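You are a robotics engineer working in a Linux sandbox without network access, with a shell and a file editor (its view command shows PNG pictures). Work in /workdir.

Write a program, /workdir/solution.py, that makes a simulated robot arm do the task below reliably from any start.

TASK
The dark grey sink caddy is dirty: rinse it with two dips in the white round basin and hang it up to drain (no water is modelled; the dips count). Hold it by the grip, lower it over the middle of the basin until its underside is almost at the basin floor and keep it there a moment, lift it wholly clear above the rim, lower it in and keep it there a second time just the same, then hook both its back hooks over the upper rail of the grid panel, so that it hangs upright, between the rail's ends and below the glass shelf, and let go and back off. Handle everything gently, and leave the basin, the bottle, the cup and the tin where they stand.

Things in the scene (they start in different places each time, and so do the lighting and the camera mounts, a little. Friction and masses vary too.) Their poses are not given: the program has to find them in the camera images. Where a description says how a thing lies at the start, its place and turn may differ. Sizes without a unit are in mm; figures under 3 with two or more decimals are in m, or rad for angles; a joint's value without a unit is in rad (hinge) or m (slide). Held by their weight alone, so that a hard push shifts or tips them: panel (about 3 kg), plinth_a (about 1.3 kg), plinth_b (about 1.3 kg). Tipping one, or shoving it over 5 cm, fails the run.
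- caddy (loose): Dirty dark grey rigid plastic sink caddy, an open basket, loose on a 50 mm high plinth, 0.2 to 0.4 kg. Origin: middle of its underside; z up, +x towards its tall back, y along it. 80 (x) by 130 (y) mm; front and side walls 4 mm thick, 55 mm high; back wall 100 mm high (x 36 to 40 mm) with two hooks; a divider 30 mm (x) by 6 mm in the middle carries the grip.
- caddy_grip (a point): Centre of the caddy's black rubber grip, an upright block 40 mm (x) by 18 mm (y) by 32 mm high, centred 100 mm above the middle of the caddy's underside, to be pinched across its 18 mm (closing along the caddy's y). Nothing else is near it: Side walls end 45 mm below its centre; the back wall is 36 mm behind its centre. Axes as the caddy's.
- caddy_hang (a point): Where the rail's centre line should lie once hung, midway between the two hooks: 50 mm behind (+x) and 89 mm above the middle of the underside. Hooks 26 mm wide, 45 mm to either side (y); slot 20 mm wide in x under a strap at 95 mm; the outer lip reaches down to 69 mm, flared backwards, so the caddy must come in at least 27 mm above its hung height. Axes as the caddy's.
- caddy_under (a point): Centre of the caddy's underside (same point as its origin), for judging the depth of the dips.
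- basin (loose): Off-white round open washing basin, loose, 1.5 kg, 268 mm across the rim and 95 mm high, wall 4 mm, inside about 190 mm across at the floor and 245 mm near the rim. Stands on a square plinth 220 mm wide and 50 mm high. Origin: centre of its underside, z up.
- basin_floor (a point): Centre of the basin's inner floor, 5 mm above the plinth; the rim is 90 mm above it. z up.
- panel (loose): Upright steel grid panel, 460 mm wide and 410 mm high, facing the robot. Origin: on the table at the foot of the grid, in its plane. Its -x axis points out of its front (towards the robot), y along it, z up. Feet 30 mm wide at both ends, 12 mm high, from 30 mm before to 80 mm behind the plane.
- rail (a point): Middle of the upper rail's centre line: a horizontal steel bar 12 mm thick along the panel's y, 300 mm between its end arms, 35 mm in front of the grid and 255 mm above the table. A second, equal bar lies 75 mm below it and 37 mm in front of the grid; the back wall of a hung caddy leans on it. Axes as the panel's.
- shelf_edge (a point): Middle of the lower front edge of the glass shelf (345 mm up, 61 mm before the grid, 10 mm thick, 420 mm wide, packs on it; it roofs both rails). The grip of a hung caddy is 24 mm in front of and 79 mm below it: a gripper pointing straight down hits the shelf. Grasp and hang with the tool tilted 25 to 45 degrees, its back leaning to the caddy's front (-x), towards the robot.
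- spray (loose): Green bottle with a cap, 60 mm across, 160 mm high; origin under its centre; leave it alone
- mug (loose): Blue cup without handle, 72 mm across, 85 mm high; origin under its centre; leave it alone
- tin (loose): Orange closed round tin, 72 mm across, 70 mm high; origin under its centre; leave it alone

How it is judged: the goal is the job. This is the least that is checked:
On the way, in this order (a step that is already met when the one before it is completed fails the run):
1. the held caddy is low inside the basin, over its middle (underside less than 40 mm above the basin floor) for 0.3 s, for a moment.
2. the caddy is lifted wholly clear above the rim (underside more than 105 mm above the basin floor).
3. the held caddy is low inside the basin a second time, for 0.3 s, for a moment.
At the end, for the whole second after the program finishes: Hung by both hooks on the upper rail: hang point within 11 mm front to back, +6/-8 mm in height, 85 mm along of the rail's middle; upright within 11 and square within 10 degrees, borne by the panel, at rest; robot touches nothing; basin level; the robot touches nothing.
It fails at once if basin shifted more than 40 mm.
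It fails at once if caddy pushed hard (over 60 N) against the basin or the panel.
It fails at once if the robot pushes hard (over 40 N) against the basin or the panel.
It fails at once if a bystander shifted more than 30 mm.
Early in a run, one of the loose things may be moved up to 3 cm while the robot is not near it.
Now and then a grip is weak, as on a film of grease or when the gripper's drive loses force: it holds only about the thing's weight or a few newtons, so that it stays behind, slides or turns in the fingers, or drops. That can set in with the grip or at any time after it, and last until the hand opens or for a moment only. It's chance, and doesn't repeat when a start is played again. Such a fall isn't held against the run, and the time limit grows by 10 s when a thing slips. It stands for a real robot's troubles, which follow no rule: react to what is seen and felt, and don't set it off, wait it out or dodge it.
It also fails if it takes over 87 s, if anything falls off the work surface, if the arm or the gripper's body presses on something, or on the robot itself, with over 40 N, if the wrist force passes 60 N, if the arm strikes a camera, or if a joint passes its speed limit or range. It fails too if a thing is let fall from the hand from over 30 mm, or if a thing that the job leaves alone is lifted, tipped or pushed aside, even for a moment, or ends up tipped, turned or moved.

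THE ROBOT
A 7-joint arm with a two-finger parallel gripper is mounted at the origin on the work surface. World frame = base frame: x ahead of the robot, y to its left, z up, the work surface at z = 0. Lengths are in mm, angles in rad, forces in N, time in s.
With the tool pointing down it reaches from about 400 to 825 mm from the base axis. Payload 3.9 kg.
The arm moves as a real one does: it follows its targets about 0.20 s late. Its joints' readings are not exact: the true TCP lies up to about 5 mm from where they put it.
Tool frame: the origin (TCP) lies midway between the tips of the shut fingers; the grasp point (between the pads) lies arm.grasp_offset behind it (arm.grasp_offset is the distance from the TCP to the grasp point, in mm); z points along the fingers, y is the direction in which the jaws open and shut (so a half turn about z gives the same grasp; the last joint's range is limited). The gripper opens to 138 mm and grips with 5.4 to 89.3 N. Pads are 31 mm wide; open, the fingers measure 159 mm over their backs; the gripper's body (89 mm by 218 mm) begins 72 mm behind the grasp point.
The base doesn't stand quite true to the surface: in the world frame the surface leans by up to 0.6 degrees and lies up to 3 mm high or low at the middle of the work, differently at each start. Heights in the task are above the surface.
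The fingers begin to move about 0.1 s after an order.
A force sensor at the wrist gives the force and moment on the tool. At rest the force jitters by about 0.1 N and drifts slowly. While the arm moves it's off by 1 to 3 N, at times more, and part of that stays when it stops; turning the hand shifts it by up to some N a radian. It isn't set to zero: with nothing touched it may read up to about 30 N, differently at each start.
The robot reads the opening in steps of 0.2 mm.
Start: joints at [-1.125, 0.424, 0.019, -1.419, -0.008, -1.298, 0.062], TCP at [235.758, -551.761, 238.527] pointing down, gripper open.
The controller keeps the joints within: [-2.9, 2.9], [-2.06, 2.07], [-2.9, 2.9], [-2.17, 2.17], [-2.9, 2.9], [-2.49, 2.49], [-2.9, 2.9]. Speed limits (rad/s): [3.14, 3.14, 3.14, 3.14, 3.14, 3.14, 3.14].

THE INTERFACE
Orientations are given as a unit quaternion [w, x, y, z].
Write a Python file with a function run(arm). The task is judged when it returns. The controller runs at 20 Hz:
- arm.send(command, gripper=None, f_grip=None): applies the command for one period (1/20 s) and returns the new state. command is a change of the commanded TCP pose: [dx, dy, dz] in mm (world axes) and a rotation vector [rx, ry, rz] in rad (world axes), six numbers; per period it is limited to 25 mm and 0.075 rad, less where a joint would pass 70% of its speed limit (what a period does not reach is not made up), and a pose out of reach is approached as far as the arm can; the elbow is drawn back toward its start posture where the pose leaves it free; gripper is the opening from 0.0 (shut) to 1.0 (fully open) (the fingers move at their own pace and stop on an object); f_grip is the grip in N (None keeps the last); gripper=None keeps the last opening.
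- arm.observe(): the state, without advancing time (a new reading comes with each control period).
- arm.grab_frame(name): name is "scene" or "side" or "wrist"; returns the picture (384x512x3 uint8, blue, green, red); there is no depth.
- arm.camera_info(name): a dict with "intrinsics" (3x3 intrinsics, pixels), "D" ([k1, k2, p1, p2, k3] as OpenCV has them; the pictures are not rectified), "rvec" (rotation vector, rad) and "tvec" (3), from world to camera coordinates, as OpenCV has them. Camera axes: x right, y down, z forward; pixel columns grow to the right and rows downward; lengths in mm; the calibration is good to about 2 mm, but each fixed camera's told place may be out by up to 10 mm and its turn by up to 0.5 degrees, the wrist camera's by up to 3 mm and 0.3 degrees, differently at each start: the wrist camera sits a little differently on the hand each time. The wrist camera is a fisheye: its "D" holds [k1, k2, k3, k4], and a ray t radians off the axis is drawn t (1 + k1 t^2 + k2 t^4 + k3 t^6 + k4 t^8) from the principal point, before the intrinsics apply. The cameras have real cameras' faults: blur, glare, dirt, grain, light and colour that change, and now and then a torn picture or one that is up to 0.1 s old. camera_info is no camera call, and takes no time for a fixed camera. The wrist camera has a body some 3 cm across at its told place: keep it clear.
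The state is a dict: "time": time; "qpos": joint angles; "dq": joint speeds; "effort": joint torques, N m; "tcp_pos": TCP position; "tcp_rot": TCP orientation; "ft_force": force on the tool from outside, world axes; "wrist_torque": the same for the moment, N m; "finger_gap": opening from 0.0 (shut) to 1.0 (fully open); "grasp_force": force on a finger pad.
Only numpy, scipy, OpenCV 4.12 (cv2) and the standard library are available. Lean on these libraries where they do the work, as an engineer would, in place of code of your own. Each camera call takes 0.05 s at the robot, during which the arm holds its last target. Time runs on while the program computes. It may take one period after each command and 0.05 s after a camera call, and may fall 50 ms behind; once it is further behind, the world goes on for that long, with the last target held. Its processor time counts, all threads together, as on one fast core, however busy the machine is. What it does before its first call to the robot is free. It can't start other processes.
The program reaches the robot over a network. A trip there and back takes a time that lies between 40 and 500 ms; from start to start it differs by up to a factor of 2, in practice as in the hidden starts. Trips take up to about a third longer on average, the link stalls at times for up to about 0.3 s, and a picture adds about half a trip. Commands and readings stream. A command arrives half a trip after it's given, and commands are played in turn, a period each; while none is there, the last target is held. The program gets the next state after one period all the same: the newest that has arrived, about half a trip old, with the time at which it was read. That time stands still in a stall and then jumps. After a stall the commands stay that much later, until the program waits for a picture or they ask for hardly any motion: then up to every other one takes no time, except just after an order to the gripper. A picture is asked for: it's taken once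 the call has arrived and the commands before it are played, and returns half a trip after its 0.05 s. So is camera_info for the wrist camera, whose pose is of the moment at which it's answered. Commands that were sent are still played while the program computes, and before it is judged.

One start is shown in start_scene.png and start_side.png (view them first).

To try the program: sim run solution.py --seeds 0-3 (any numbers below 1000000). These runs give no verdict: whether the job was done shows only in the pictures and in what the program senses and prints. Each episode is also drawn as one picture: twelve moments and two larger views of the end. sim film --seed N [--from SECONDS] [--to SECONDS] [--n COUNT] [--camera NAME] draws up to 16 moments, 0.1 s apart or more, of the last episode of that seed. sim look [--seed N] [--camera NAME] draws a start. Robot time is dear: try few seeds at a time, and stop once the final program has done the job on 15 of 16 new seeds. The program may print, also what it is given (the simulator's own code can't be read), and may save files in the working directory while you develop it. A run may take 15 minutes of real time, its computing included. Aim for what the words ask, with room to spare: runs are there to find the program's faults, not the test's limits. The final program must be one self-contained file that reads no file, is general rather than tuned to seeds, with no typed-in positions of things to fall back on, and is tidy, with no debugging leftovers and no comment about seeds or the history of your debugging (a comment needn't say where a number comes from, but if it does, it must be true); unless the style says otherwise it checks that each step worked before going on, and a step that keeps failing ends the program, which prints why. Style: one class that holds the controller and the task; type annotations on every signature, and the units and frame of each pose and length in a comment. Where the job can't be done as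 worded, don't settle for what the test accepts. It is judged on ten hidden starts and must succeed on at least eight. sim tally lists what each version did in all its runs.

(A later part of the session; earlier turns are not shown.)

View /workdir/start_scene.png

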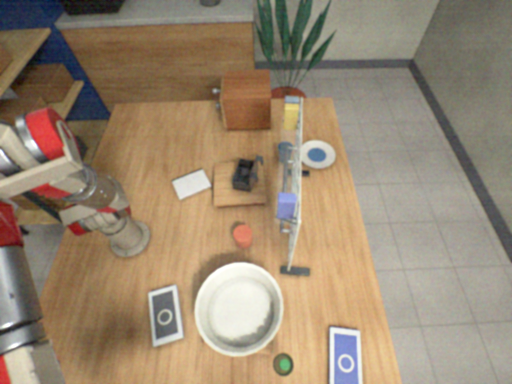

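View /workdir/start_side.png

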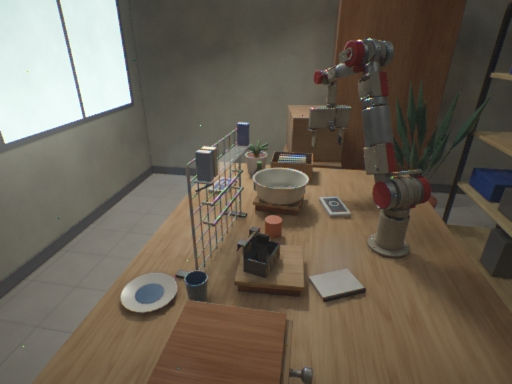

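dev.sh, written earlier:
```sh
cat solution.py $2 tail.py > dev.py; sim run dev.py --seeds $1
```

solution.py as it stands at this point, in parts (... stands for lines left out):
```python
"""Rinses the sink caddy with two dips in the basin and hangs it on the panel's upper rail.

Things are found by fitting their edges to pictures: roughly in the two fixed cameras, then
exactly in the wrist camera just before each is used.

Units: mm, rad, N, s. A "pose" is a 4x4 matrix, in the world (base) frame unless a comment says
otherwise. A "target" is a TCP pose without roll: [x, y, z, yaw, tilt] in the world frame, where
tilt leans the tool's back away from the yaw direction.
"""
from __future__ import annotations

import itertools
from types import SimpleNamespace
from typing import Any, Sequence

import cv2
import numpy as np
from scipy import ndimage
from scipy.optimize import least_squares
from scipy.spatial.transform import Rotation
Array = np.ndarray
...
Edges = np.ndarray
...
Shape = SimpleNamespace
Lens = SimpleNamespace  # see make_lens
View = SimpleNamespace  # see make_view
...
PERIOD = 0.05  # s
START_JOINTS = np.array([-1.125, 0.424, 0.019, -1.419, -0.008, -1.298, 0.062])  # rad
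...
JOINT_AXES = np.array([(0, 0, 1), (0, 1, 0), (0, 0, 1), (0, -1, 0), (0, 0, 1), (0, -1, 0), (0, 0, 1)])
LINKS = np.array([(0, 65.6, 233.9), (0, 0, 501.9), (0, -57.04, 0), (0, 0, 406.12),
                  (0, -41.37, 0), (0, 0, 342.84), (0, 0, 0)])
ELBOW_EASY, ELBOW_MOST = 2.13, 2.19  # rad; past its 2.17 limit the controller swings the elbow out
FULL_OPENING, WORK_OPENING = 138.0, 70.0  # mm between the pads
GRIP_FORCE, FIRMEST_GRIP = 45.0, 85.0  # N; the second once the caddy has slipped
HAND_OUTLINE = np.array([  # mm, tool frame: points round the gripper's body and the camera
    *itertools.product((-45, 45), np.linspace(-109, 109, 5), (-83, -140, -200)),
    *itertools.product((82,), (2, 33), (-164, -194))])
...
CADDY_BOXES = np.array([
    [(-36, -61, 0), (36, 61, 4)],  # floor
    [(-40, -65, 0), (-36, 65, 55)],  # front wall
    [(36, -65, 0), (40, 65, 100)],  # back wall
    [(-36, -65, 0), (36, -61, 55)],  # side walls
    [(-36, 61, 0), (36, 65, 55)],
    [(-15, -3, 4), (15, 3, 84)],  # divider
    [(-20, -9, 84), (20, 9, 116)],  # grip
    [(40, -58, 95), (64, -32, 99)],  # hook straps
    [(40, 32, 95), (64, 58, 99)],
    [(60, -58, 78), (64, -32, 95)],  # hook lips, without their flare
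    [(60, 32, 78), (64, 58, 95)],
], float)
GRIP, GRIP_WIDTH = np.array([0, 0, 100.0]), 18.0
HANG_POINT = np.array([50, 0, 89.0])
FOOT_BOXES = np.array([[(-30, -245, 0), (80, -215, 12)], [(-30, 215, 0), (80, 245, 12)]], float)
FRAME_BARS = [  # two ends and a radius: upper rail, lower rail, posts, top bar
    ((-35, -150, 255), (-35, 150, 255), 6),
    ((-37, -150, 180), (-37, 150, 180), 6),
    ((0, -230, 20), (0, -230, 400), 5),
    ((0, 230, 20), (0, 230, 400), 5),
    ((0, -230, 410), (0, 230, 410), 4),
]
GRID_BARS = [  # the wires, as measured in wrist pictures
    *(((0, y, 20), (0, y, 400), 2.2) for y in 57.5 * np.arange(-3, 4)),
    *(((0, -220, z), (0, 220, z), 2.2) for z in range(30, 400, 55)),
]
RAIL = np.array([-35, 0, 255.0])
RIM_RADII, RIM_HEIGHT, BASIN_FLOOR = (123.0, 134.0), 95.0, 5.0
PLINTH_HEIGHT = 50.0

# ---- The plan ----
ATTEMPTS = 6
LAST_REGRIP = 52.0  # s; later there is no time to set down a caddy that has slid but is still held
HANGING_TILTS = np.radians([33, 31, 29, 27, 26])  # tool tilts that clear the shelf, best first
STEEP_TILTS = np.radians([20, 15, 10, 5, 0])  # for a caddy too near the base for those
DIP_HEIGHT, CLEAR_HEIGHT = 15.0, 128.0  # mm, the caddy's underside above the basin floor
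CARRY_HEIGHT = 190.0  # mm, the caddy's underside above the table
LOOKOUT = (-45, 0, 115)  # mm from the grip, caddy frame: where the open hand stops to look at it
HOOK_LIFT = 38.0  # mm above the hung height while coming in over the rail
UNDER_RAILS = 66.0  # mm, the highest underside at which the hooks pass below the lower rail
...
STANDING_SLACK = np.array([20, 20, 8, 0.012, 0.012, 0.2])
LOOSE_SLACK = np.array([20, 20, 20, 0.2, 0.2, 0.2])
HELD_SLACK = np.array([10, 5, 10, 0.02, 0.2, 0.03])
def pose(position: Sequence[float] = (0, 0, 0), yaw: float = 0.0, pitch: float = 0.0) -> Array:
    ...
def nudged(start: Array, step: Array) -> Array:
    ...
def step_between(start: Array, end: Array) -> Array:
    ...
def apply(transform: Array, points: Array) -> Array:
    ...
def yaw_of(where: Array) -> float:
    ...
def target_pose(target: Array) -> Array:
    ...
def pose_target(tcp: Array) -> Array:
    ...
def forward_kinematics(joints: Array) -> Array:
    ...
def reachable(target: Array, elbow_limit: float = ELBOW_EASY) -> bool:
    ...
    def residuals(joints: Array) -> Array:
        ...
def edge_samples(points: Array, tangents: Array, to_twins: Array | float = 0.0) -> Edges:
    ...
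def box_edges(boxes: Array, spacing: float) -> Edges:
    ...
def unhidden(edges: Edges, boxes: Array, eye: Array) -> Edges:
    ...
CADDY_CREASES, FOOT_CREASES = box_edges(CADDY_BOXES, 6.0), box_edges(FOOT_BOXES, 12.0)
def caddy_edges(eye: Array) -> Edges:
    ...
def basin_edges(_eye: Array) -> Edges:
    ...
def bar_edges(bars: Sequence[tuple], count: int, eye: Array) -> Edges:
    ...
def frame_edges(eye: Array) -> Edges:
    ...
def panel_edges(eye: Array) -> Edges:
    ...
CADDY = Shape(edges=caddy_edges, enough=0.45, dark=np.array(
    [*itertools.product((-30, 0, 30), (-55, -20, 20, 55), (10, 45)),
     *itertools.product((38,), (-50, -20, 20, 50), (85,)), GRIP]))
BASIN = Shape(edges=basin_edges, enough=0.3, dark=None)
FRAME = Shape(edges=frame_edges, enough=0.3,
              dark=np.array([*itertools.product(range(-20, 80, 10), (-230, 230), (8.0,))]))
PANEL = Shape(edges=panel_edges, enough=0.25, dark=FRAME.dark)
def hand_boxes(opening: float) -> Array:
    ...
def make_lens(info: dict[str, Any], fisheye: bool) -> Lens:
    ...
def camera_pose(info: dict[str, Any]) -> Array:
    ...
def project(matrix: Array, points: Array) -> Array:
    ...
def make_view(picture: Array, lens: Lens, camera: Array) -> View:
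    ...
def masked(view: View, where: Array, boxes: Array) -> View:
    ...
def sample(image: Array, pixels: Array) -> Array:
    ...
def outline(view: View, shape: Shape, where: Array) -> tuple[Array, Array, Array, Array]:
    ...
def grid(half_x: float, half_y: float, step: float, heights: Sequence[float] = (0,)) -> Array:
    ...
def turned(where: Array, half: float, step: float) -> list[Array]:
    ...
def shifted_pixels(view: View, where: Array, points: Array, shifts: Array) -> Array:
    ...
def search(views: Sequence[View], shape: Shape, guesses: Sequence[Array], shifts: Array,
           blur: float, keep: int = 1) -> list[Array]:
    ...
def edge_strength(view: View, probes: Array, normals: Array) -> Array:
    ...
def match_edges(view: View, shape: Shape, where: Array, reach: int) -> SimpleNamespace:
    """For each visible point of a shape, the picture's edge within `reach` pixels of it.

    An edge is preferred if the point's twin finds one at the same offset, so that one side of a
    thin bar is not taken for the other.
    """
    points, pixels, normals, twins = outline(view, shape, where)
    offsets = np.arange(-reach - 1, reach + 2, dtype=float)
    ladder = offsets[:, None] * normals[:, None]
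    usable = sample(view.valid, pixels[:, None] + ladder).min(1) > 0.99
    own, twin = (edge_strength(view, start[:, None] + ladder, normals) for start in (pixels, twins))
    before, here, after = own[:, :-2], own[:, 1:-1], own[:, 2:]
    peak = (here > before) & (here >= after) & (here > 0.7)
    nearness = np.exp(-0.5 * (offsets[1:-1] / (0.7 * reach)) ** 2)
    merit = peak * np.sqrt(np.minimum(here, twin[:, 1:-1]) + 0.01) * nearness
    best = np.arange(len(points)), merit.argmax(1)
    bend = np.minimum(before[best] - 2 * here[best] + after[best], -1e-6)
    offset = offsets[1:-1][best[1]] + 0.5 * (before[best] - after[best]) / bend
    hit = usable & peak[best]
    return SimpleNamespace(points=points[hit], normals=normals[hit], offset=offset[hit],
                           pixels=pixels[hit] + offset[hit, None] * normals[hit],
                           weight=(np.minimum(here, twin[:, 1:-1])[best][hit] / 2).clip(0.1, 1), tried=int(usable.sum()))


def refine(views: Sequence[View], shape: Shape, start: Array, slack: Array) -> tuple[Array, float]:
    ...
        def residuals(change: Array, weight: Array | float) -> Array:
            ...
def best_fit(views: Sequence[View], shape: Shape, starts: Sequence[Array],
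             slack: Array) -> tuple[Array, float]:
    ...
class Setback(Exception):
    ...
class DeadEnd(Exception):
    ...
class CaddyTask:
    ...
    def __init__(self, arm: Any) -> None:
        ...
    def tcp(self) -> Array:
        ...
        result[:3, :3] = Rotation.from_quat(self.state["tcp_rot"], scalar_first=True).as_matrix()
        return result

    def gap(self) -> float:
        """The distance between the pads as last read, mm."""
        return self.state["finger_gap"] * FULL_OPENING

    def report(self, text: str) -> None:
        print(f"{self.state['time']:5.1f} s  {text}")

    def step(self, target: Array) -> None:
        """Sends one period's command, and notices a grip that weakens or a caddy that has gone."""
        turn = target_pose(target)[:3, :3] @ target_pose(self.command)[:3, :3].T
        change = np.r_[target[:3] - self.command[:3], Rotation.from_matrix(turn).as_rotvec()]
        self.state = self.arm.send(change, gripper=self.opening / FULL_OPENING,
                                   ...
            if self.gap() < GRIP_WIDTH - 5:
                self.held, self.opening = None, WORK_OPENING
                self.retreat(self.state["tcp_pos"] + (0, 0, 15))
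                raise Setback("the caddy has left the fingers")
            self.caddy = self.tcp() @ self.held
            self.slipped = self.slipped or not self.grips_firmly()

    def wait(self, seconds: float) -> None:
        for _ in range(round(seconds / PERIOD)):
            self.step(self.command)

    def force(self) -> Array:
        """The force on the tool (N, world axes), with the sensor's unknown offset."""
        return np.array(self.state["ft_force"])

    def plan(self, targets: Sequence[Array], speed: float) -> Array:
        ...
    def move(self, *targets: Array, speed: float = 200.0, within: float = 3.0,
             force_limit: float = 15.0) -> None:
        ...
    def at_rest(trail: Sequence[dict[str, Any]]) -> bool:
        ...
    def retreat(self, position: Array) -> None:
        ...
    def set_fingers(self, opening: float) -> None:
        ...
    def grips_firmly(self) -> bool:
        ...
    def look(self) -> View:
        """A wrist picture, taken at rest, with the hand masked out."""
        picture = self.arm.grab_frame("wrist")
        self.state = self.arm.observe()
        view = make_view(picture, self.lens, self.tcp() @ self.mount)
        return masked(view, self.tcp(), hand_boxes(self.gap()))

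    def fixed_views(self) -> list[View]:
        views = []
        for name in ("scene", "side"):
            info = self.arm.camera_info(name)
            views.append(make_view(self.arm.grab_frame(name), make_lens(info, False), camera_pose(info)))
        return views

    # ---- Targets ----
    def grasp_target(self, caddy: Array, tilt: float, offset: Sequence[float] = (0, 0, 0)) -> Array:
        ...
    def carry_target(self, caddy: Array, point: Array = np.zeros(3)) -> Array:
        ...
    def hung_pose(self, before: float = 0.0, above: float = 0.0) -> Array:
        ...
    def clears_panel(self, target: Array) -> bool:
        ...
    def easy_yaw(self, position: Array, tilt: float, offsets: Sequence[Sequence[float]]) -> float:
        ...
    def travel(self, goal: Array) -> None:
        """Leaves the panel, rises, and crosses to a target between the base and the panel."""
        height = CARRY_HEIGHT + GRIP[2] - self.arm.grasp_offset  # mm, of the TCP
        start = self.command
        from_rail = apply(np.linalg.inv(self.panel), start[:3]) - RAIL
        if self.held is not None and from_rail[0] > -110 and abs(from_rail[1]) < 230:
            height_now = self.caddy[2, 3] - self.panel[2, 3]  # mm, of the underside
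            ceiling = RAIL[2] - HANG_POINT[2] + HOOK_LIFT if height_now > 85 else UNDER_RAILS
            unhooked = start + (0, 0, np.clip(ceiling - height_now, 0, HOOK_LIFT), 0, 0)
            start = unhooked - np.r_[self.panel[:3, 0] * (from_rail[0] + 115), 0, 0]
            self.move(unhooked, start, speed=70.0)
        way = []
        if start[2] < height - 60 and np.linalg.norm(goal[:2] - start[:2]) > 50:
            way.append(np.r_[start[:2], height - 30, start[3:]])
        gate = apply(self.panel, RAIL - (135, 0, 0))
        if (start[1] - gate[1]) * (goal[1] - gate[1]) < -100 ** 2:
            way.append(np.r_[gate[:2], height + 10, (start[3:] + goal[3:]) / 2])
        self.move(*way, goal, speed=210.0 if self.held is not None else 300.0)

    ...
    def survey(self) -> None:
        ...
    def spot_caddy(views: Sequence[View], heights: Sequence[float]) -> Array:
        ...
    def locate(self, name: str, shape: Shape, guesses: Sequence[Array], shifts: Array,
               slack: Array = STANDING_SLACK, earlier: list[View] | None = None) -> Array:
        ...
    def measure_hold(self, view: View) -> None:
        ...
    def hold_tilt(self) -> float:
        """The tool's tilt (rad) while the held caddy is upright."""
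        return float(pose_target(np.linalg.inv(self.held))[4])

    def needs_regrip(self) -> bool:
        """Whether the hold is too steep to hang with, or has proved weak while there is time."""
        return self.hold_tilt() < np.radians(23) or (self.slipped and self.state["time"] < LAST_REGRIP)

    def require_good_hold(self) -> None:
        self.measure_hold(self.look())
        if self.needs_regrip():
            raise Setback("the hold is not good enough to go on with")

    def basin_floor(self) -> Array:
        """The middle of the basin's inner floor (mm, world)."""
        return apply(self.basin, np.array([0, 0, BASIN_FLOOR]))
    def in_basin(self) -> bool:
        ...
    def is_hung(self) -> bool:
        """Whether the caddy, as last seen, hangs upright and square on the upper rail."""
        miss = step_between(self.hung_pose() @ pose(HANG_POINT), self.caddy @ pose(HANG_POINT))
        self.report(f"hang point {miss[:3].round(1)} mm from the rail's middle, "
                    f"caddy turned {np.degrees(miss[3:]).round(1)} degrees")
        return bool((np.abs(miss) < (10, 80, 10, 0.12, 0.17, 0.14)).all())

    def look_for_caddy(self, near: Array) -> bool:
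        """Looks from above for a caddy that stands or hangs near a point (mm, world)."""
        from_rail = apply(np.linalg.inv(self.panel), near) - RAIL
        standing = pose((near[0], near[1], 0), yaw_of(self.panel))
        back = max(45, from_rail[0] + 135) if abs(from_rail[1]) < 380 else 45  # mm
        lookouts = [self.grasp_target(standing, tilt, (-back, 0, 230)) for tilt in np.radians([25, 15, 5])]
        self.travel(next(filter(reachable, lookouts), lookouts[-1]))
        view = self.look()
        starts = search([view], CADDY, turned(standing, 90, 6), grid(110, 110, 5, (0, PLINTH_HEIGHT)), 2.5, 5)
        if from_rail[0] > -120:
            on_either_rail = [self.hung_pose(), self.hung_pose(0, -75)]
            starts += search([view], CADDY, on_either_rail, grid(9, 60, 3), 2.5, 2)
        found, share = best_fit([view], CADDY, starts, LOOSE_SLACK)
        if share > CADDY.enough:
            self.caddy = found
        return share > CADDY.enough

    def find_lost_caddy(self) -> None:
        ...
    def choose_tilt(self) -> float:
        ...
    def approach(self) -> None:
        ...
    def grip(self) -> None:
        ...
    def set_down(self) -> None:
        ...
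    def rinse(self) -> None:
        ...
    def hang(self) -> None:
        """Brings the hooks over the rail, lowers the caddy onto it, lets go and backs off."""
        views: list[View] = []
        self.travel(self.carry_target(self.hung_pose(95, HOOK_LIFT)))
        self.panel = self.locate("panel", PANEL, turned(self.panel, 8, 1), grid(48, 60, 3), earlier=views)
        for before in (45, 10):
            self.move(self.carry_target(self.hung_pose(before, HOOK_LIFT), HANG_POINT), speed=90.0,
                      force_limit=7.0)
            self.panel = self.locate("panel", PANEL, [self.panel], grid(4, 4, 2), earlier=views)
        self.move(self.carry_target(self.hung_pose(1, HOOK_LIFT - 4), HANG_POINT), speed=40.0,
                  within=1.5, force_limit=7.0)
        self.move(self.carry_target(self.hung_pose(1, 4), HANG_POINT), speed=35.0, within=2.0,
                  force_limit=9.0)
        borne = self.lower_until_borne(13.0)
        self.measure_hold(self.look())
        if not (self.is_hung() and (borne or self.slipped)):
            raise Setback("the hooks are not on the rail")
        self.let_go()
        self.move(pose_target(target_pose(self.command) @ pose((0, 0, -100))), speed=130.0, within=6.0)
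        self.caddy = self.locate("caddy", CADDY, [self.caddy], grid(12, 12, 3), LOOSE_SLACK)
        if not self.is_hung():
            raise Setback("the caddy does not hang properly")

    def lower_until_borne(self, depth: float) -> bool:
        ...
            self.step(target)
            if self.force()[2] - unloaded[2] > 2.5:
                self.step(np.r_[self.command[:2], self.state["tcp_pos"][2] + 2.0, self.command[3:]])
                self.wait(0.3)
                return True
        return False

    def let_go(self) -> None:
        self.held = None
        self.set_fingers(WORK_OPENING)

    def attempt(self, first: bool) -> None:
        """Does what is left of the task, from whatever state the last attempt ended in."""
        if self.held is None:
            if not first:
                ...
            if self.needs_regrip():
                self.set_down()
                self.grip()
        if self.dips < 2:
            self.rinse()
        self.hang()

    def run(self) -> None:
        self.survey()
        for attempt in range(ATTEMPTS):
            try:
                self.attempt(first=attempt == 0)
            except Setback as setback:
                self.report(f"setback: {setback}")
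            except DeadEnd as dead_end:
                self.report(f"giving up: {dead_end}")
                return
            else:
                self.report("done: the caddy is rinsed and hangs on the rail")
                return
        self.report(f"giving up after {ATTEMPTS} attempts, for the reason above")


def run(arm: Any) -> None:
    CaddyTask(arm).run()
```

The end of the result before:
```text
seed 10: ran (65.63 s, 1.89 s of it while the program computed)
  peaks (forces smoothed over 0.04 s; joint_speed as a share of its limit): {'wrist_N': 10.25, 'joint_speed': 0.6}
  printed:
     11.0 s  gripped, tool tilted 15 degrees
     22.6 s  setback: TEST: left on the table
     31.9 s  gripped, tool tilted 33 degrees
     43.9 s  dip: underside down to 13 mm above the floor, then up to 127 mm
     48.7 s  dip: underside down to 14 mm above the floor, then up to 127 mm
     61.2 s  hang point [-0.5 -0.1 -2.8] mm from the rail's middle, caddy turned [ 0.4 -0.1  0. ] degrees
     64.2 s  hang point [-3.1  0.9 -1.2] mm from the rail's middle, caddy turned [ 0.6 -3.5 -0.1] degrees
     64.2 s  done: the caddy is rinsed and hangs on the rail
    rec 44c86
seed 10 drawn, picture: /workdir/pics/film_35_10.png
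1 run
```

```bash
cd /workdir; echo 'ELBOW_MOST=2.1' > ia.py; sh dev.sh 1 ia.py; awk 'length>110' solution.py; python3 -m pyflakes solution.py 2>&1 | head
```

```text
seed 1: ran (58.58 s, 1.51 s of it while the program computed)
  peaks (forces smoothed over 0.04 s; joint_speed as a share of its limit): {'wrist_N': 7.57, 'joint_speed': 0.65}
  printed:
     11.5 s  gripped, tool tilted 20 degrees
     12.9 s  setback: the hold is not good enough to go on with
     22.1 s  gripped, tool tilted 33 degrees
     36.1 s  dip: underside down to 14 mm above the floor, then up to 128 mm
     41.1 s  dip: underside down to 15 mm above the floor, then up to 128 mm
     54.1 s  hang point [-1.1 -0.  -1.2] mm from the rail's middle, caddy turned [-0.3  0.  -0.1] degrees
     57.1 s  hang point [-2.8  0.   0.3] mm from the rail's middle, caddy turned [ 0.4 -2.9  0.2] degrees
     57.1 s  done: the caddy is rinsed and hangs on the rail
    rec 92e9b
seed 1 drawn, picture: /workdir/pics/film_36_1.png
1 run
                           weight=(np.minimum(here, twin[:, 1:-1])[best][hit] / 2).clip(0.1, 1), tried=int(usable.sum()))
```

```bash
cd /workdir; python3 - <<'E'
s=open('solution.py').read()
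def rp(a,b,n=1):
    global s
    assert s.count(a)==n,(a,s.count(a))
    s=s.replace(a,b)
rp("weight=(np.minimum(here, twin[:, 1:-1])[best][hit] / 2).clip(0.1, 1), tried","weight=(paired[best][hit] / 2).clip(0.1, 1), tried")
rp("    merit = peak * np.sqrt(np.minimum(here, twin[:, 1:-1]) + 0.01) * nearness\n","    paired = np.minimum(here, twin[:, 1:-1])\n    merit = peak * np.sqrt(paired + 0.01) * nearness\n")
rp("    def wait(self, seconds: float) -> None:\n",'    def wait(self, seconds: float) -> None:\n        """Holds the last target."""\n')
rp("    def report(self, text: str) -> None:\n",'    def report(self, text: str) -> None:\n        """Prints a line with the robot\'s time."""\n')
rp("    def fixed_views(self) -> list[View]:\n",'    def fixed_views(self) -> list[View]:\n        """A picture from each fixed camera."""\n')
rp("    def require_good_hold(self) -> None:\n",'    def require_good_hold(self) -> None:\n        """Checks the hold at a moment when the caddy is just above something to stand on."""\n')
rp("    def let_go(self) -> None:\n",'    def let_go(self) -> None:\n        """Opens the fingers on a caddy that is supported."""\n')
rp("    def run(self) -> None:\n",'    def run(self) -> None:\n        """Does the task, taking it up again after each setback."""\n')
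rp("def run(arm: Any) -> None:\n",'def run(arm: Any) -> None:\n    """The entry point."""\n')
rp("tilt leans the tool's back away from the yaw direction.\n","tilt leans the tool's back away from the yaw direction. Speeds are in mm/s; `within` is in mm.\n")
rp("        return bool((np.abs(miss) < (10, 80, 10, 0.12, 0.17, 0.14)).all())","        return bool((np.abs(miss) < (10, 80, 10, 0.12, 0.17, 0.14)).all())  # mm and rad, panel axes")
rp("        for before in (45, 10):\n","        for before in (45, 10):  # mm short of the rail\n")
rp("        gate = apply(self.panel, RAIL - (135, 0, 0))\n","        gate = apply(self.panel, RAIL - (135, 0, 0))  # mm, world: where the TCP passes the panel\n")
rp("start[:3]) - RAIL\n","start[:3]) - RAIL  # mm, panel axes\n")
rp("near) - RAIL\n","near) - RAIL  # mm, panel axes\n")
rp("FRAME_BARS = [  # two ends and a radius: upper rail, lower rail, posts, top bar","FRAME_BARS = [  # the panel's round bars, two ends and a radius: rails, posts, top bar")
rp("GRIP, GRIP_WIDTH = np.array([0, 0, 100.0]), 18.0\nHANG_POINT = np.array([50, 0, 89.0])\n","GRIP, GRIP_WIDTH = np.array([0, 0, 100.0]), 18.0  # caddy frame\nHANG_POINT = np.array([50, 0, 89.0])  # caddy frame\n# The panel's feet:\n")
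rp("RAIL = np.array([-35, 0, 255.0])","RAIL = np.array([-35, 0, 255.0])  # the upper rail's middle, panel frame")
rp("(123.0, 134.0), 95.0, 5.0","(123.0, 134.0), 95.0, 5.0  # basin frame")
open('solution.py','w').write(s)
E
sim run solution.py --seeds 100-107
```

```text
seed 100: ran (42.45 s, 1.12 s of it while the program computed)
  peaks (forces smoothed over 0.04 s; joint_speed as a share of its limit): {'wrist_N': 6.24, 'joint_speed': 0.45}
  printed:
      8.3 s  gripped, tool tilted 33 degrees
     21.5 s  dip: underside down to 13 mm above the floor, then up to 128 mm
     26.0 s  dip: underside down to 14 mm above the floor, then up to 127 mm
     38.0 s  hang point [-0.6 -0.  -1. ] mm from the rail's middle, caddy turned [0.2 0.  0.1] degrees
     41.1 s  hang point [-4.2  0.2 -0.5] mm from the rail's middle, caddy turned [ 0.2 -4.3  0.1] degrees
     41.1 s  done: the caddy is rinsed and hangs on the rail
seed 101: ran (51.43 s, 1.43 s of it while the program computed)
  peaks (forces smoothed over 0.04 s; joint_speed as a share of its limit): {'wrist_N': 7.16, 'joint_speed': 0.57}
  printed:
      9.9 s  gripped, tool tilted 15 degrees
     11.2 s  setback: the hold is not good enough to go on with
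     19.8 s  gripped, tool tilted 33 degrees
     32.1 s  dip: underside down to 14 mm above the floor, then up to 127 mm
     36.5 s  dip: underside down to 15 mm above the floor, then up to 127 mm
     47.4 s  hang point [-1.7  0.2 -1.3] mm from the rail's middle, caddy turned [-0.1  0.1  0.1] degrees
     50.0 s  hang point [-3.9 -0.8 -0.5] mm from the rail's middle, caddy turned [-0.3 -5.1  0. ] degrees
     50.0 s  done: the caddy is rinsed and hangs on the rail
seed 102: ran (46.88 s, 1.27 s of it while the program computed)
  peaks (forces smoothed over 0.04 s; joint_speed as a share of its limit): {'wrist_N': 8.09, 'joint_speed': 0.65}
  printed:
      9.5 s  gripped, tool tilted 33 degrees
     25.1 s  dip: underside down to 14 mm above the floor, then up to 128 mm
     30.0 s  dip: underside down to 15 mm above the floor, then up to 128 mm
     42.4 s  hang point [-2.1 -0.1 -0.2] mm from the rail's middle, caddy turned [ 0.1  0.1 -0.2] degrees
     45.4 s  hang point [-3.6 -2.1 -1.7] mm from the rail's middle, caddy turned [ 0.9 -4.5  0.1] degrees
     45.4 s  done: the caddy is rinsed and hangs on the rail
seed 103: ran (49.37 s, 1.6 s of it while the program computed)
  peaks (forces smoothed over 0.04 s; joint_speed as a share of its limit): {'wrist_N': 6.8, 'joint_speed': 0.49}
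  printed:
     11.6 s  gripped, tool tilted 26 degrees
     26.3 s  dip: underside down to 14 mm above the floor, then up to 128 mm
     31.5 s  dip: underside down to 15 mm above the floor, then up to 128 mm
     44.5 s  hang point [-1.   0.3 -1.3] mm from the rail's middle, caddy turned [ 0.2 -0.   0.1] degrees
     47.9 s  hang point [-4.2  1.2 -0.2] mm from the rail's middle, caddy turned [ 0.4 -4.6  0.3] degrees
     47.9 s  done: the caddy is rinsed and hangs on the rail
seed 104: ran (45.27 s, 1.15 s of it while the program computed)
  peaks (forces smoothed over 0.04 s; joint_speed as a share of its limit): {'wrist_N': 5.97, 'joint_speed': 0.43}
  printed:
     10.2 s  gripped, tool tilted 33 degrees
     24.0 s  dip: underside down to 14 mm above the floor, then up to 128 mm
     29.0 s  dip: underside down to 14 mm above the floor, then up to 127 mm
     40.7 s  hang point [-0.7  0.  -1.9] mm from the rail's middle, caddy turned [ 0.4  0.  -0. ] degrees
     43.8 s  hang point [-4.1 -0.2 -0.8] mm from the rail's middle, caddy turned [ 0.2 -4.2 -0.2] degrees
     43.8 s  done: the caddy is rinsed and hangs on the rail
seed 105: ran (57.04 s, 1.56 s of it while the program computed)
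  peaks (forces smoothed over 0.04 s; joint_speed as a share of its limit): {'wrist_N': 8.4, 'joint_speed': 0.72}
  printed:
      7.9 s  poor grip: pads 18 mm apart, 21 N
      9.6 s  gripped, tool tilted 15 degrees
     11.0 s  setback: the hold is not good enough to go on with
     20.2 s  gripped, tool tilted 33 degrees
     33.9 s  dip: underside down to 13 mm above the floor, then up to 127 mm
     38.5 s  dip: underside down to 14 mm above the floor, then up to 127 mm
     52.9 s  hang point [-0.7 -1.6 -1.3] mm from the rail's middle, caddy turned [-0.2 -0.2  0.4] degrees
     55.6 s  hang point [-3.7 -1.9 -1.7] mm from the rail's middle, caddy turned [-0.3 -4.  -0.3] degrees
     55.6 s  done: the caddy is rinsed and hangs on the rail
seed 106: ran (43.6 s, 1.07 s of it while the program computed)
  peaks (forces smoothed over 0.04 s; joint_speed as a share of its limit): {'wrist_N': 8.27, 'joint_speed': 0.34}
  printed:
     10.1 s  gripped, tool tilted 26 degrees
     23.4 s  dip: underside down to 14 mm above the floor, then up to 128 mm
     28.0 s  dip: underside down to 15 mm above the floor, then up to 128 mm
     39.4 s  hang point [-1.2  0.1 -1. ] mm from the rail's middle, caddy turned [ 0.5 -0.   0.1] degrees
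     42.2 s  hang point [-4.4  0.6 -0.1] mm from the rail's middle, caddy turned [ 0.8 -4.5  0.1] degrees
     42.2 s  done: the caddy is rinsed and hangs on the rail
seed 107: ran (46.33 s, 1.23 s of it while the program computed)
  peaks (forces smoothed over 0.04 s; joint_speed as a share of its limit): {'wrist_N': 5.99, 'joint_speed': 0.38}
  printed:
      8.7 s  gripped, tool tilted 33 degrees
     23.3 s  dip: underside down to 13 mm above the floor, then up to 127 mm
     28.1 s  dip: underside down to 14 mm above the floor, then up to 127 mm
     41.7 s  hang point [-0.7 -0.2 -2.8] mm from the rail's middle, caddy turned [-0.2  0.  -0. ] degrees
     44.9 s  hang point [-2.2 -0.3 -1.4] mm from the rail's middle, caddy turned [ 0.1 -2.8  0.2] degrees
     44.9 s  done: the caddy is rinsed and hangs on the rail
seed 100 drawn, picture: /workdir/pics/film_44_100.png
seed 101 drawn, picture: /workdir/pics/film_44_101.png
seed 102 drawn, picture: /workdir/pics/film_44_102.png
seed 103 drawn, picture: /workdir/pics/film_44_103.png
seed 104 drawn, picture: /workdir/pics/film_44_104.png
seed 105 drawn, picture: /workdir/pics/film_44_105.png
seed 106 drawn, picture: /workdir/pics/film_44_106.png
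seed 107 drawn, picture: /workdir/pics/film_44_107.png
8 run
```

```bash
cd /workdir; sim run solution.py --seeds 108-115 | grep -v drawn; python3 -c "
import cv2,glob,numpy as np
for nm,rg in (('m.png',range(100,108)),('m2.png',range(108,116))):
    ims=[cv2.resize(cv2.imread(glob.glob(f'pics/film_*_{s}.png')[0])[675:],None,fx=.8,fy=.8) for s in rg]
    cv2.imwrite(nm,np.vstack([np.hstack(ims[i:i+2]) for i in range(0,8,2)]))"
```

View /workdir/m.png

View /workdir/m2.png

```text
seed 108: ran (43.86 s, 1.27 s of it while the program computed)
  peaks (forces smoothed over 0.04 s; joint_speed as a share of its limit): {'wrist_N': 7.73, 'joint_speed': 0.37}
  printed:
      8.2 s  gripped, tool tilted 33 degrees
     21.4 s  dip: underside down to 14 mm above the floor, then up to 128 mm
     26.1 s  dip: underside down to 14 mm above the floor, then up to 127 mm
     39.6 s  hang point [-0.5  0.1 -1.3] mm from the rail's middle, caddy turned [ 0.3 -0.   0. ] degrees
     42.4 s  hang point [-3.4 -1.9 -0.8] mm from the rail's middle, caddy turned [ 0.7 -5.  -0.2] degrees
     42.4 s  done: the caddy is rinsed and hangs on the rail
seed 109: ran (45.69 s, 1.18 s of it while the program computed)
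  peaks (forces smoothed over 0.04 s; joint_speed as a share of its limit): {'wrist_N': 5.97, 'joint_speed': 0.5}
  printed:
     12.4 s  gripped, tool tilted 33 degrees
     25.0 s  dip: underside down to 15 mm above the floor, then up to 128 mm
     29.5 s  dip: underside down to 15 mm above the floor, then up to 127 mm
     41.3 s  hang point [-1.2  0.1 -1.8] mm from the rail's middle, caddy turned [-0.6  0.   0.1] degrees
     44.3 s  hang point [-3.8 -1.4 -0.9] mm from the rail's middle, caddy turned [-0.3 -4.8  0.1] degrees
     44.3 s  done: the caddy is rinsed and hangs on the rail
seed 110: ran (49.36 s, 1.89 s of it while the program computed)
  peaks (forces smoothed over 0.04 s; joint_speed as a share of its limit): {'wrist_N': 5.38, 'joint_speed': 0.63}
  printed:
     11.9 s  gripped, tool tilted 33 degrees
     27.1 s  dip: underside down to 15 mm above the floor, then up to 128 mm
     32.3 s  dip: underside down to 15 mm above the floor, then up to 128 mm
     44.8 s  the caddy has moved 3 mm in the fingers
     44.8 s  hang point [-2.4  1.  -0.7] mm from the rail's middle, caddy turned [ 0.2 -2.6  0.1] degrees
     47.9 s  hang point [-3.3  1.  -2.3] mm from the rail's middle, caddy turned [ 0.5 -4.9  0. ] degrees
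     47.9 s  done: the caddy is rinsed and hangs on the rail
seed 111: ran (40.0 s, 1.23 s of it while the program computed)
  peaks (forces smoothed over 0.04 s; joint_speed as a share of its limit): {'wrist_N': 6.29, 'joint_speed': 0.67}
  printed:
      7.4 s  gripped, tool tilted 33 degrees
     20.1 s  dip: underside down to 14 mm above the floor, then up to 128 mm
     24.6 s  dip: underside down to 14 mm above the floor, then up to 127 mm
     36.0 s  hang point [-0.3  0.2 -1.5] mm from the rail's middle, caddy turned [-0.2 -0.   0. ] degrees
     38.6 s  hang point [-2.7 -0.4  0.2] mm from the rail's middle, caddy turned [-0.2 -3.7  0.2] degrees
     38.6 s  done: the caddy is rinsed and hangs on the rail
seed 112: ran (42.73 s, 1.12 s of it while the program computed)
  peaks (forces smoothed over 0.04 s; joint_speed as a share of its limit): {'wrist_N': 10.32, 'joint_speed': 0.58}
  printed:
      9.2 s  gripped, tool tilted 33 degrees
     22.9 s  dip: underside down to 14 mm above the floor, then up to 128 mm
     27.3 s  dip: underside down to 14 mm above the floor, then up to 127 mm
     38.7 s  hang point [-0.4  0.3 -2. ] mm from the rail's middle, caddy turned [-0.2 -0.1 -0.1] degrees
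     41.4 s  hang point [-3.1 -0.5 -1.9] mm from the rail's middle, caddy turned [-0.2 -5.  -0.1] degrees
     41.4 s  done: the caddy is rinsed and hangs on the rail
seed 113: ran (49.31 s, 1.56 s of it while the program computed)
  peaks (forces smoothed over 0.04 s; joint_speed as a share of its limit): {'wrist_N': 6.6, 'joint_speed': 0.62}
  printed:
      7.6 s  gripped, tool tilted 33 degrees
      8.9 s  the caddy has moved 7 mm in the fingers
      8.9 s  setback: the hold is not good enough to go on with
     16.4 s  gripped, tool tilted 33 degrees
     29.1 s  dip: underside down to 14 mm above the floor, then up to 127 mm
     33.8 s  dip: underside down to 14 mm above the floor, then up to 127 mm
     45.3 s  hang point [-0.6 -0.1 -1.2] mm from the rail's middle, caddy turned [ 0.2 -0.   0. ] degrees
     47.9 s  hang point [-2.6 -0.3  0.3] mm from the rail's middle, caddy turned [ 0.1 -3.8  0.3] degrees
     47.9 s  done: the caddy is rinsed and hangs on the rail
seed 114: ran (54.52 s, 1.68 s of it while the program computed)
  peaks (forces smoothed over 0.04 s; joint_speed as a share of its limit): {'wrist_N': 9.05, 'joint_speed': 0.33}
  printed:
     10.2 s  gripped, tool tilted 15 degrees
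     11.5 s  the caddy has moved 6 mm in the fingers
     11.5 s  setback: the hold is not good enough to go on with
     20.3 s  gripped, tool tilted 33 degrees
     32.8 s  dip: underside down to 14 mm above the floor, then up to 128 mm
     37.3 s  dip: underside down to 15 mm above the floor, then up to 127 mm
     50.4 s  hang point [ 0.1  0.3 -1.9] mm from the rail's middle, caddy turned [ 0.  -0.1  0.1] degrees
     53.1 s  hang point [-4.2  0.2  0.5] mm from the rail's middle, caddy turned [-0.2 -5.7 -0.3] degrees
     53.1 s  done: the caddy is rinsed and hangs on the rail
seed 115: ran (52.8 s, 1.48 s of it while the program computed)
  peaks (forces smoothed over 0.04 s; joint_speed as a share of its limit): {'wrist_N': 6.03, 'joint_speed': 0.54}
  printed:
      9.1 s  gripped, tool tilted 15 degrees
     10.4 s  setback: the hold is not good enough to go on with
     19.1 s  gripped, tool tilted 33 degrees
     31.7 s  dip: underside down to 14 mm above the floor, then up to 127 mm
     36.2 s  dip: underside down to 15 mm above the floor, then up to 127 mm
     48.7 s  hang point [-1.2  0.2 -2. ] mm from the rail's middle, caddy turned [-0.1  0.   0.1] degrees
     51.4 s  hang point [-2.9 -0.  -1.3] mm from the rail's middle, caddy turned [ 0.  -4.3  0. ] degrees
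     51.4 s  done: the caddy is rinsed and hangs on the rail
8 run
```

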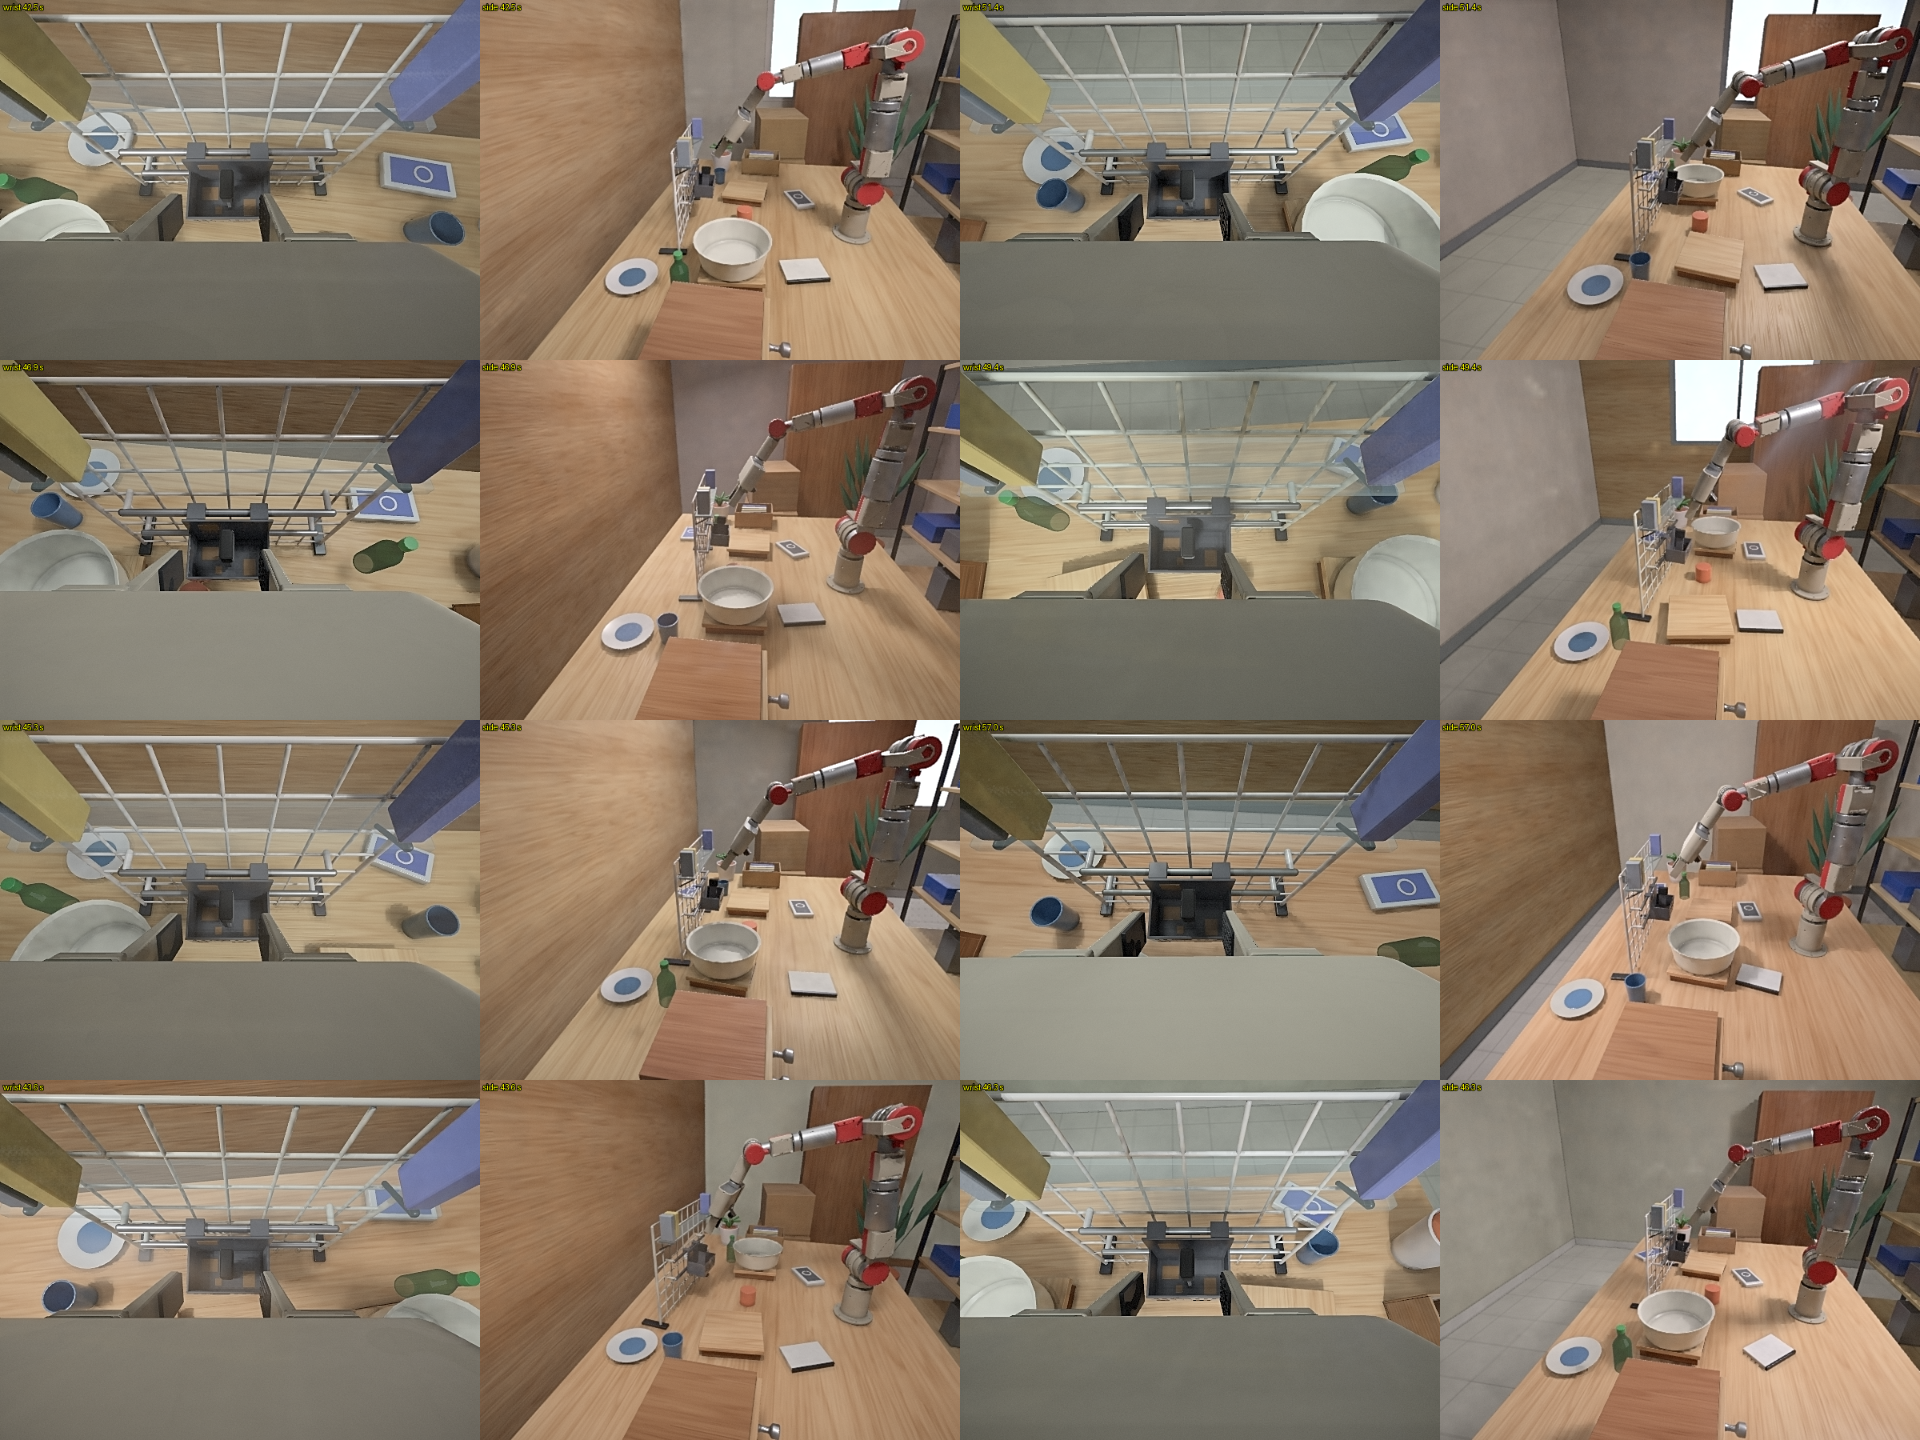

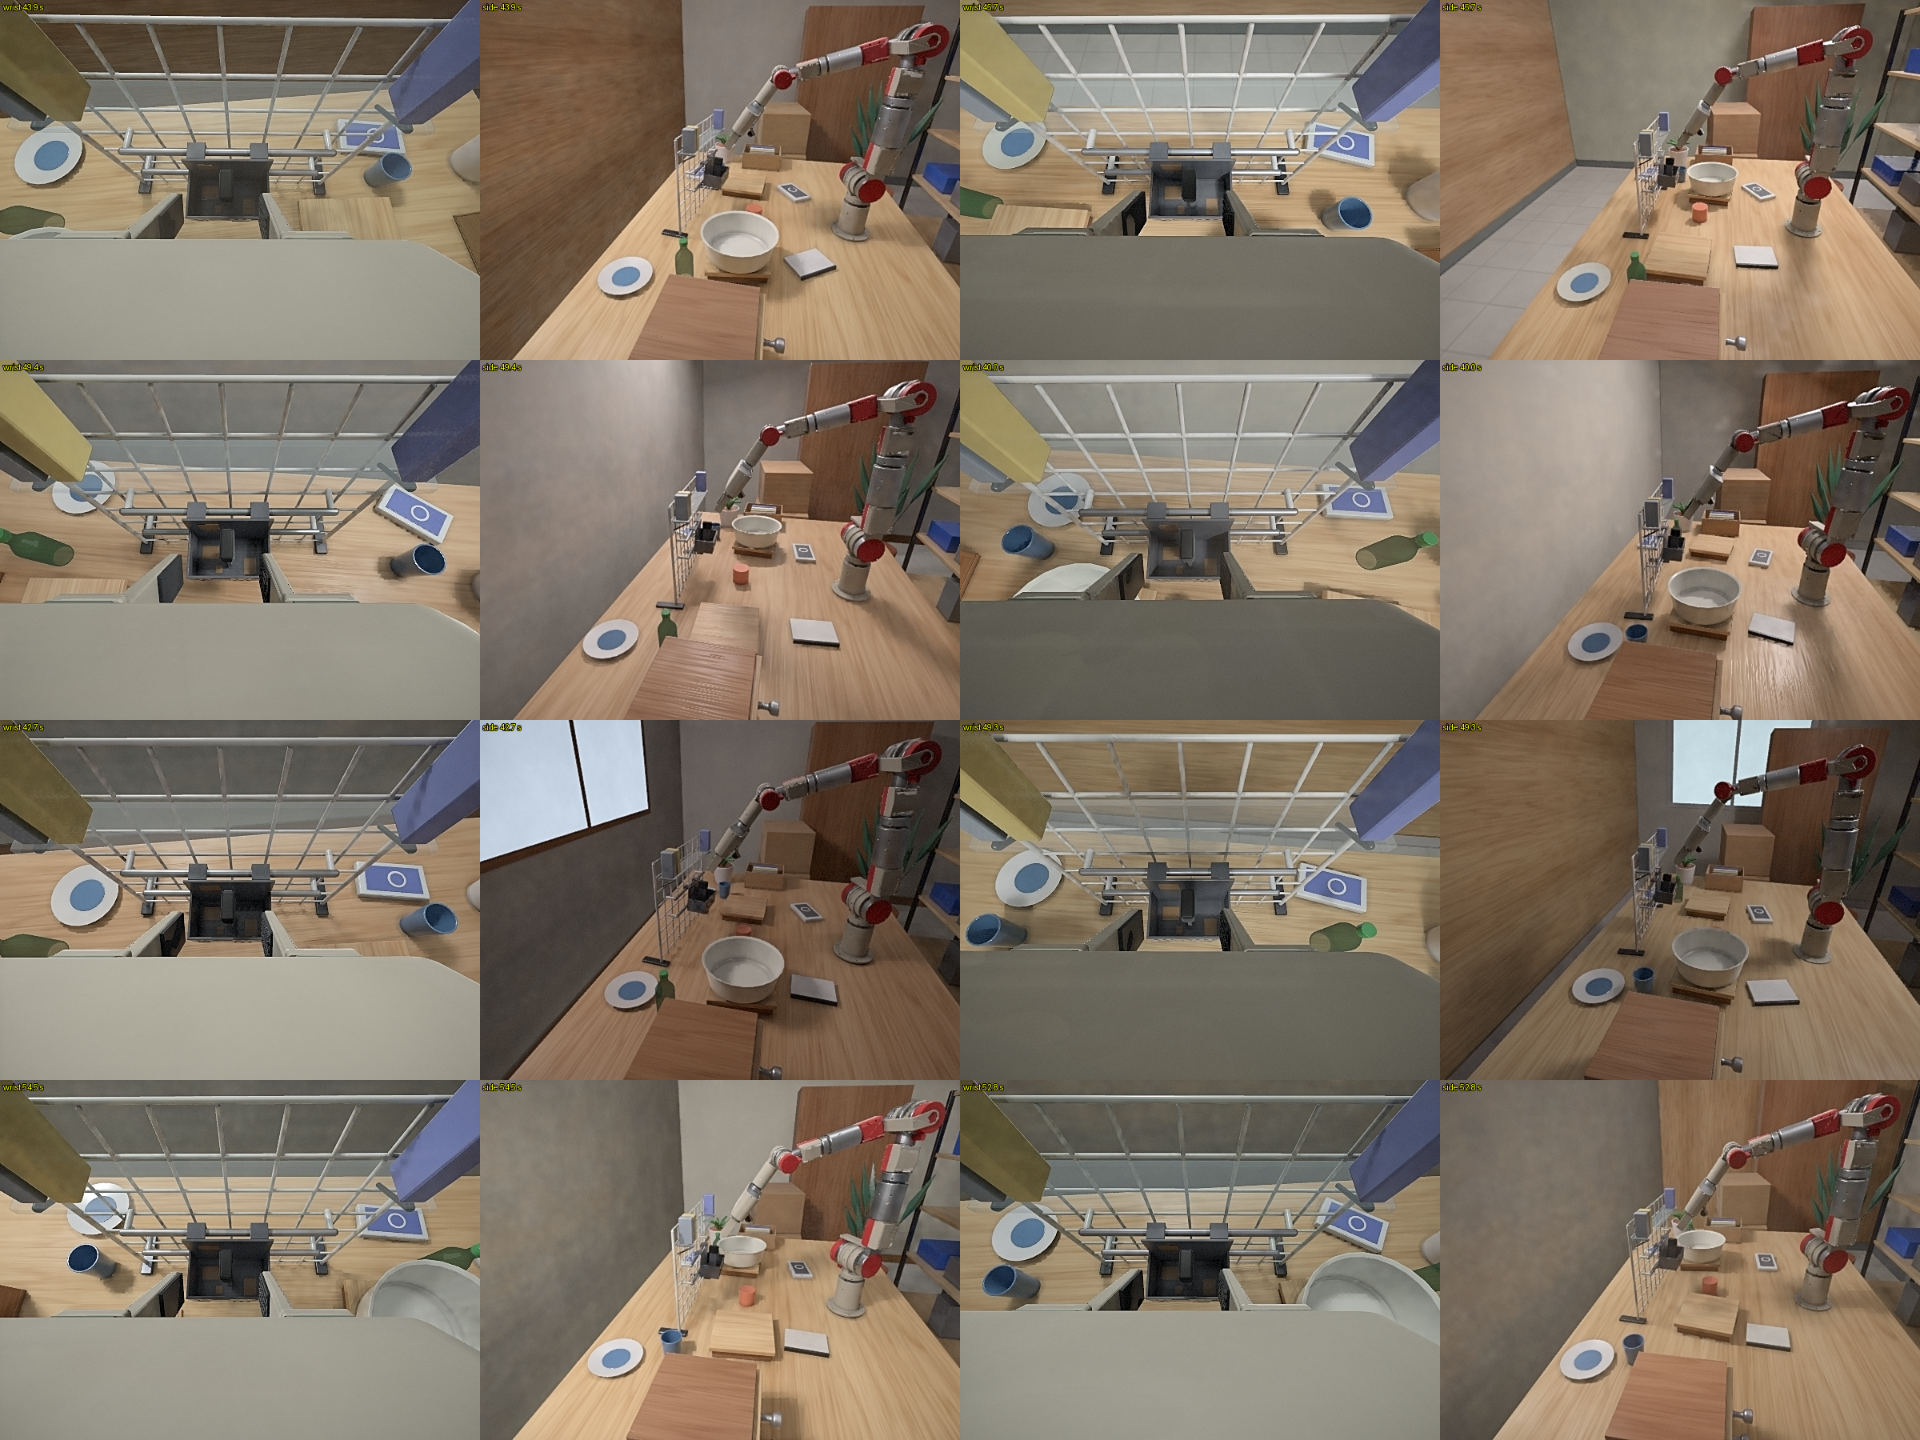

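```bash
cd /workdir; sim tally | tail -30; grep -n -i -E "seed|debug|pickle|open\(|TODO" solution.py; python3 - <<'E'
import ast
t=ast.parse(open('/workdir/solution.py').read())
print([f.name for f in ast.walk(t) if isinstance(f,ast.FunctionDef) and (f.returns is None or any(a.annotation is None and a.arg!='self' for a in f.args.args))])
E
wc -l solution.py
```

```text
versions 1-8: 25 runs
version 9, dev.py: 1 runs, on seeds 11; peak wrist force 4 N, highest fall 101 mm, largest shift of a thing to be left alone 0 mm
version 10, dev.py: 1 runs, on seeds 3; peak wrist force 61 N, highest fall 177 mm, largest shift of a thing to be left alone 0 mm
version 11, dev.py: 1 runs, on seeds 12; peak wrist force 8 N, highest fall 3 mm, largest shift of a thing to be left alone 0 mm
version 12, dev.py: 1 runs, on seeds 13; peak wrist force 8 N, highest fall 5 mm, largest shift of a thing to be left alone 0 mm
version 13, dev.py: 1 runs, on seeds 14; peak wrist force 13 N, highest fall 6 mm, largest shift of a thing to be left alone 0 mm
version 14, dev.py: 1 runs, on seeds 15; peak wrist force 6 N, highest fall 8 mm, largest shift of a thing to be left alone 0 mm
version 15, dev.py: 1 runs, on seeds 16; peak wrist force 10 N, highest fall 1 mm, largest shift of a thing to be left alone 0 mm
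version 16, dev.py: 1 runs, on seeds 17; peak wrist force 30 N, highest fall 23 mm, largest shift of a thing to be left alone 0 mm
version 17, dev.py: 1 runs, on seeds 7; peak wrist force 31 N, highest fall 0 mm, largest shift of a thing to be left alone 95 mm
version 18, dev.py: 1 runs, on seeds 10; peak wrist force 10 N, highest fall 0 mm, largest shift of a thing to be left alone 0 mm
version 19, dev.py: 1 runs, on seeds 1; peak wrist force 8 N, highest fall 0 mm, largest shift of a thing to be left alone 0 mm
version 20, solution.py as it stands: 16 runs, on seeds 100-115; peak wrist force 10 N, highest fall 1 mm, largest shift of a thing to be left alone 0 mm
[]
894 solution.py
```

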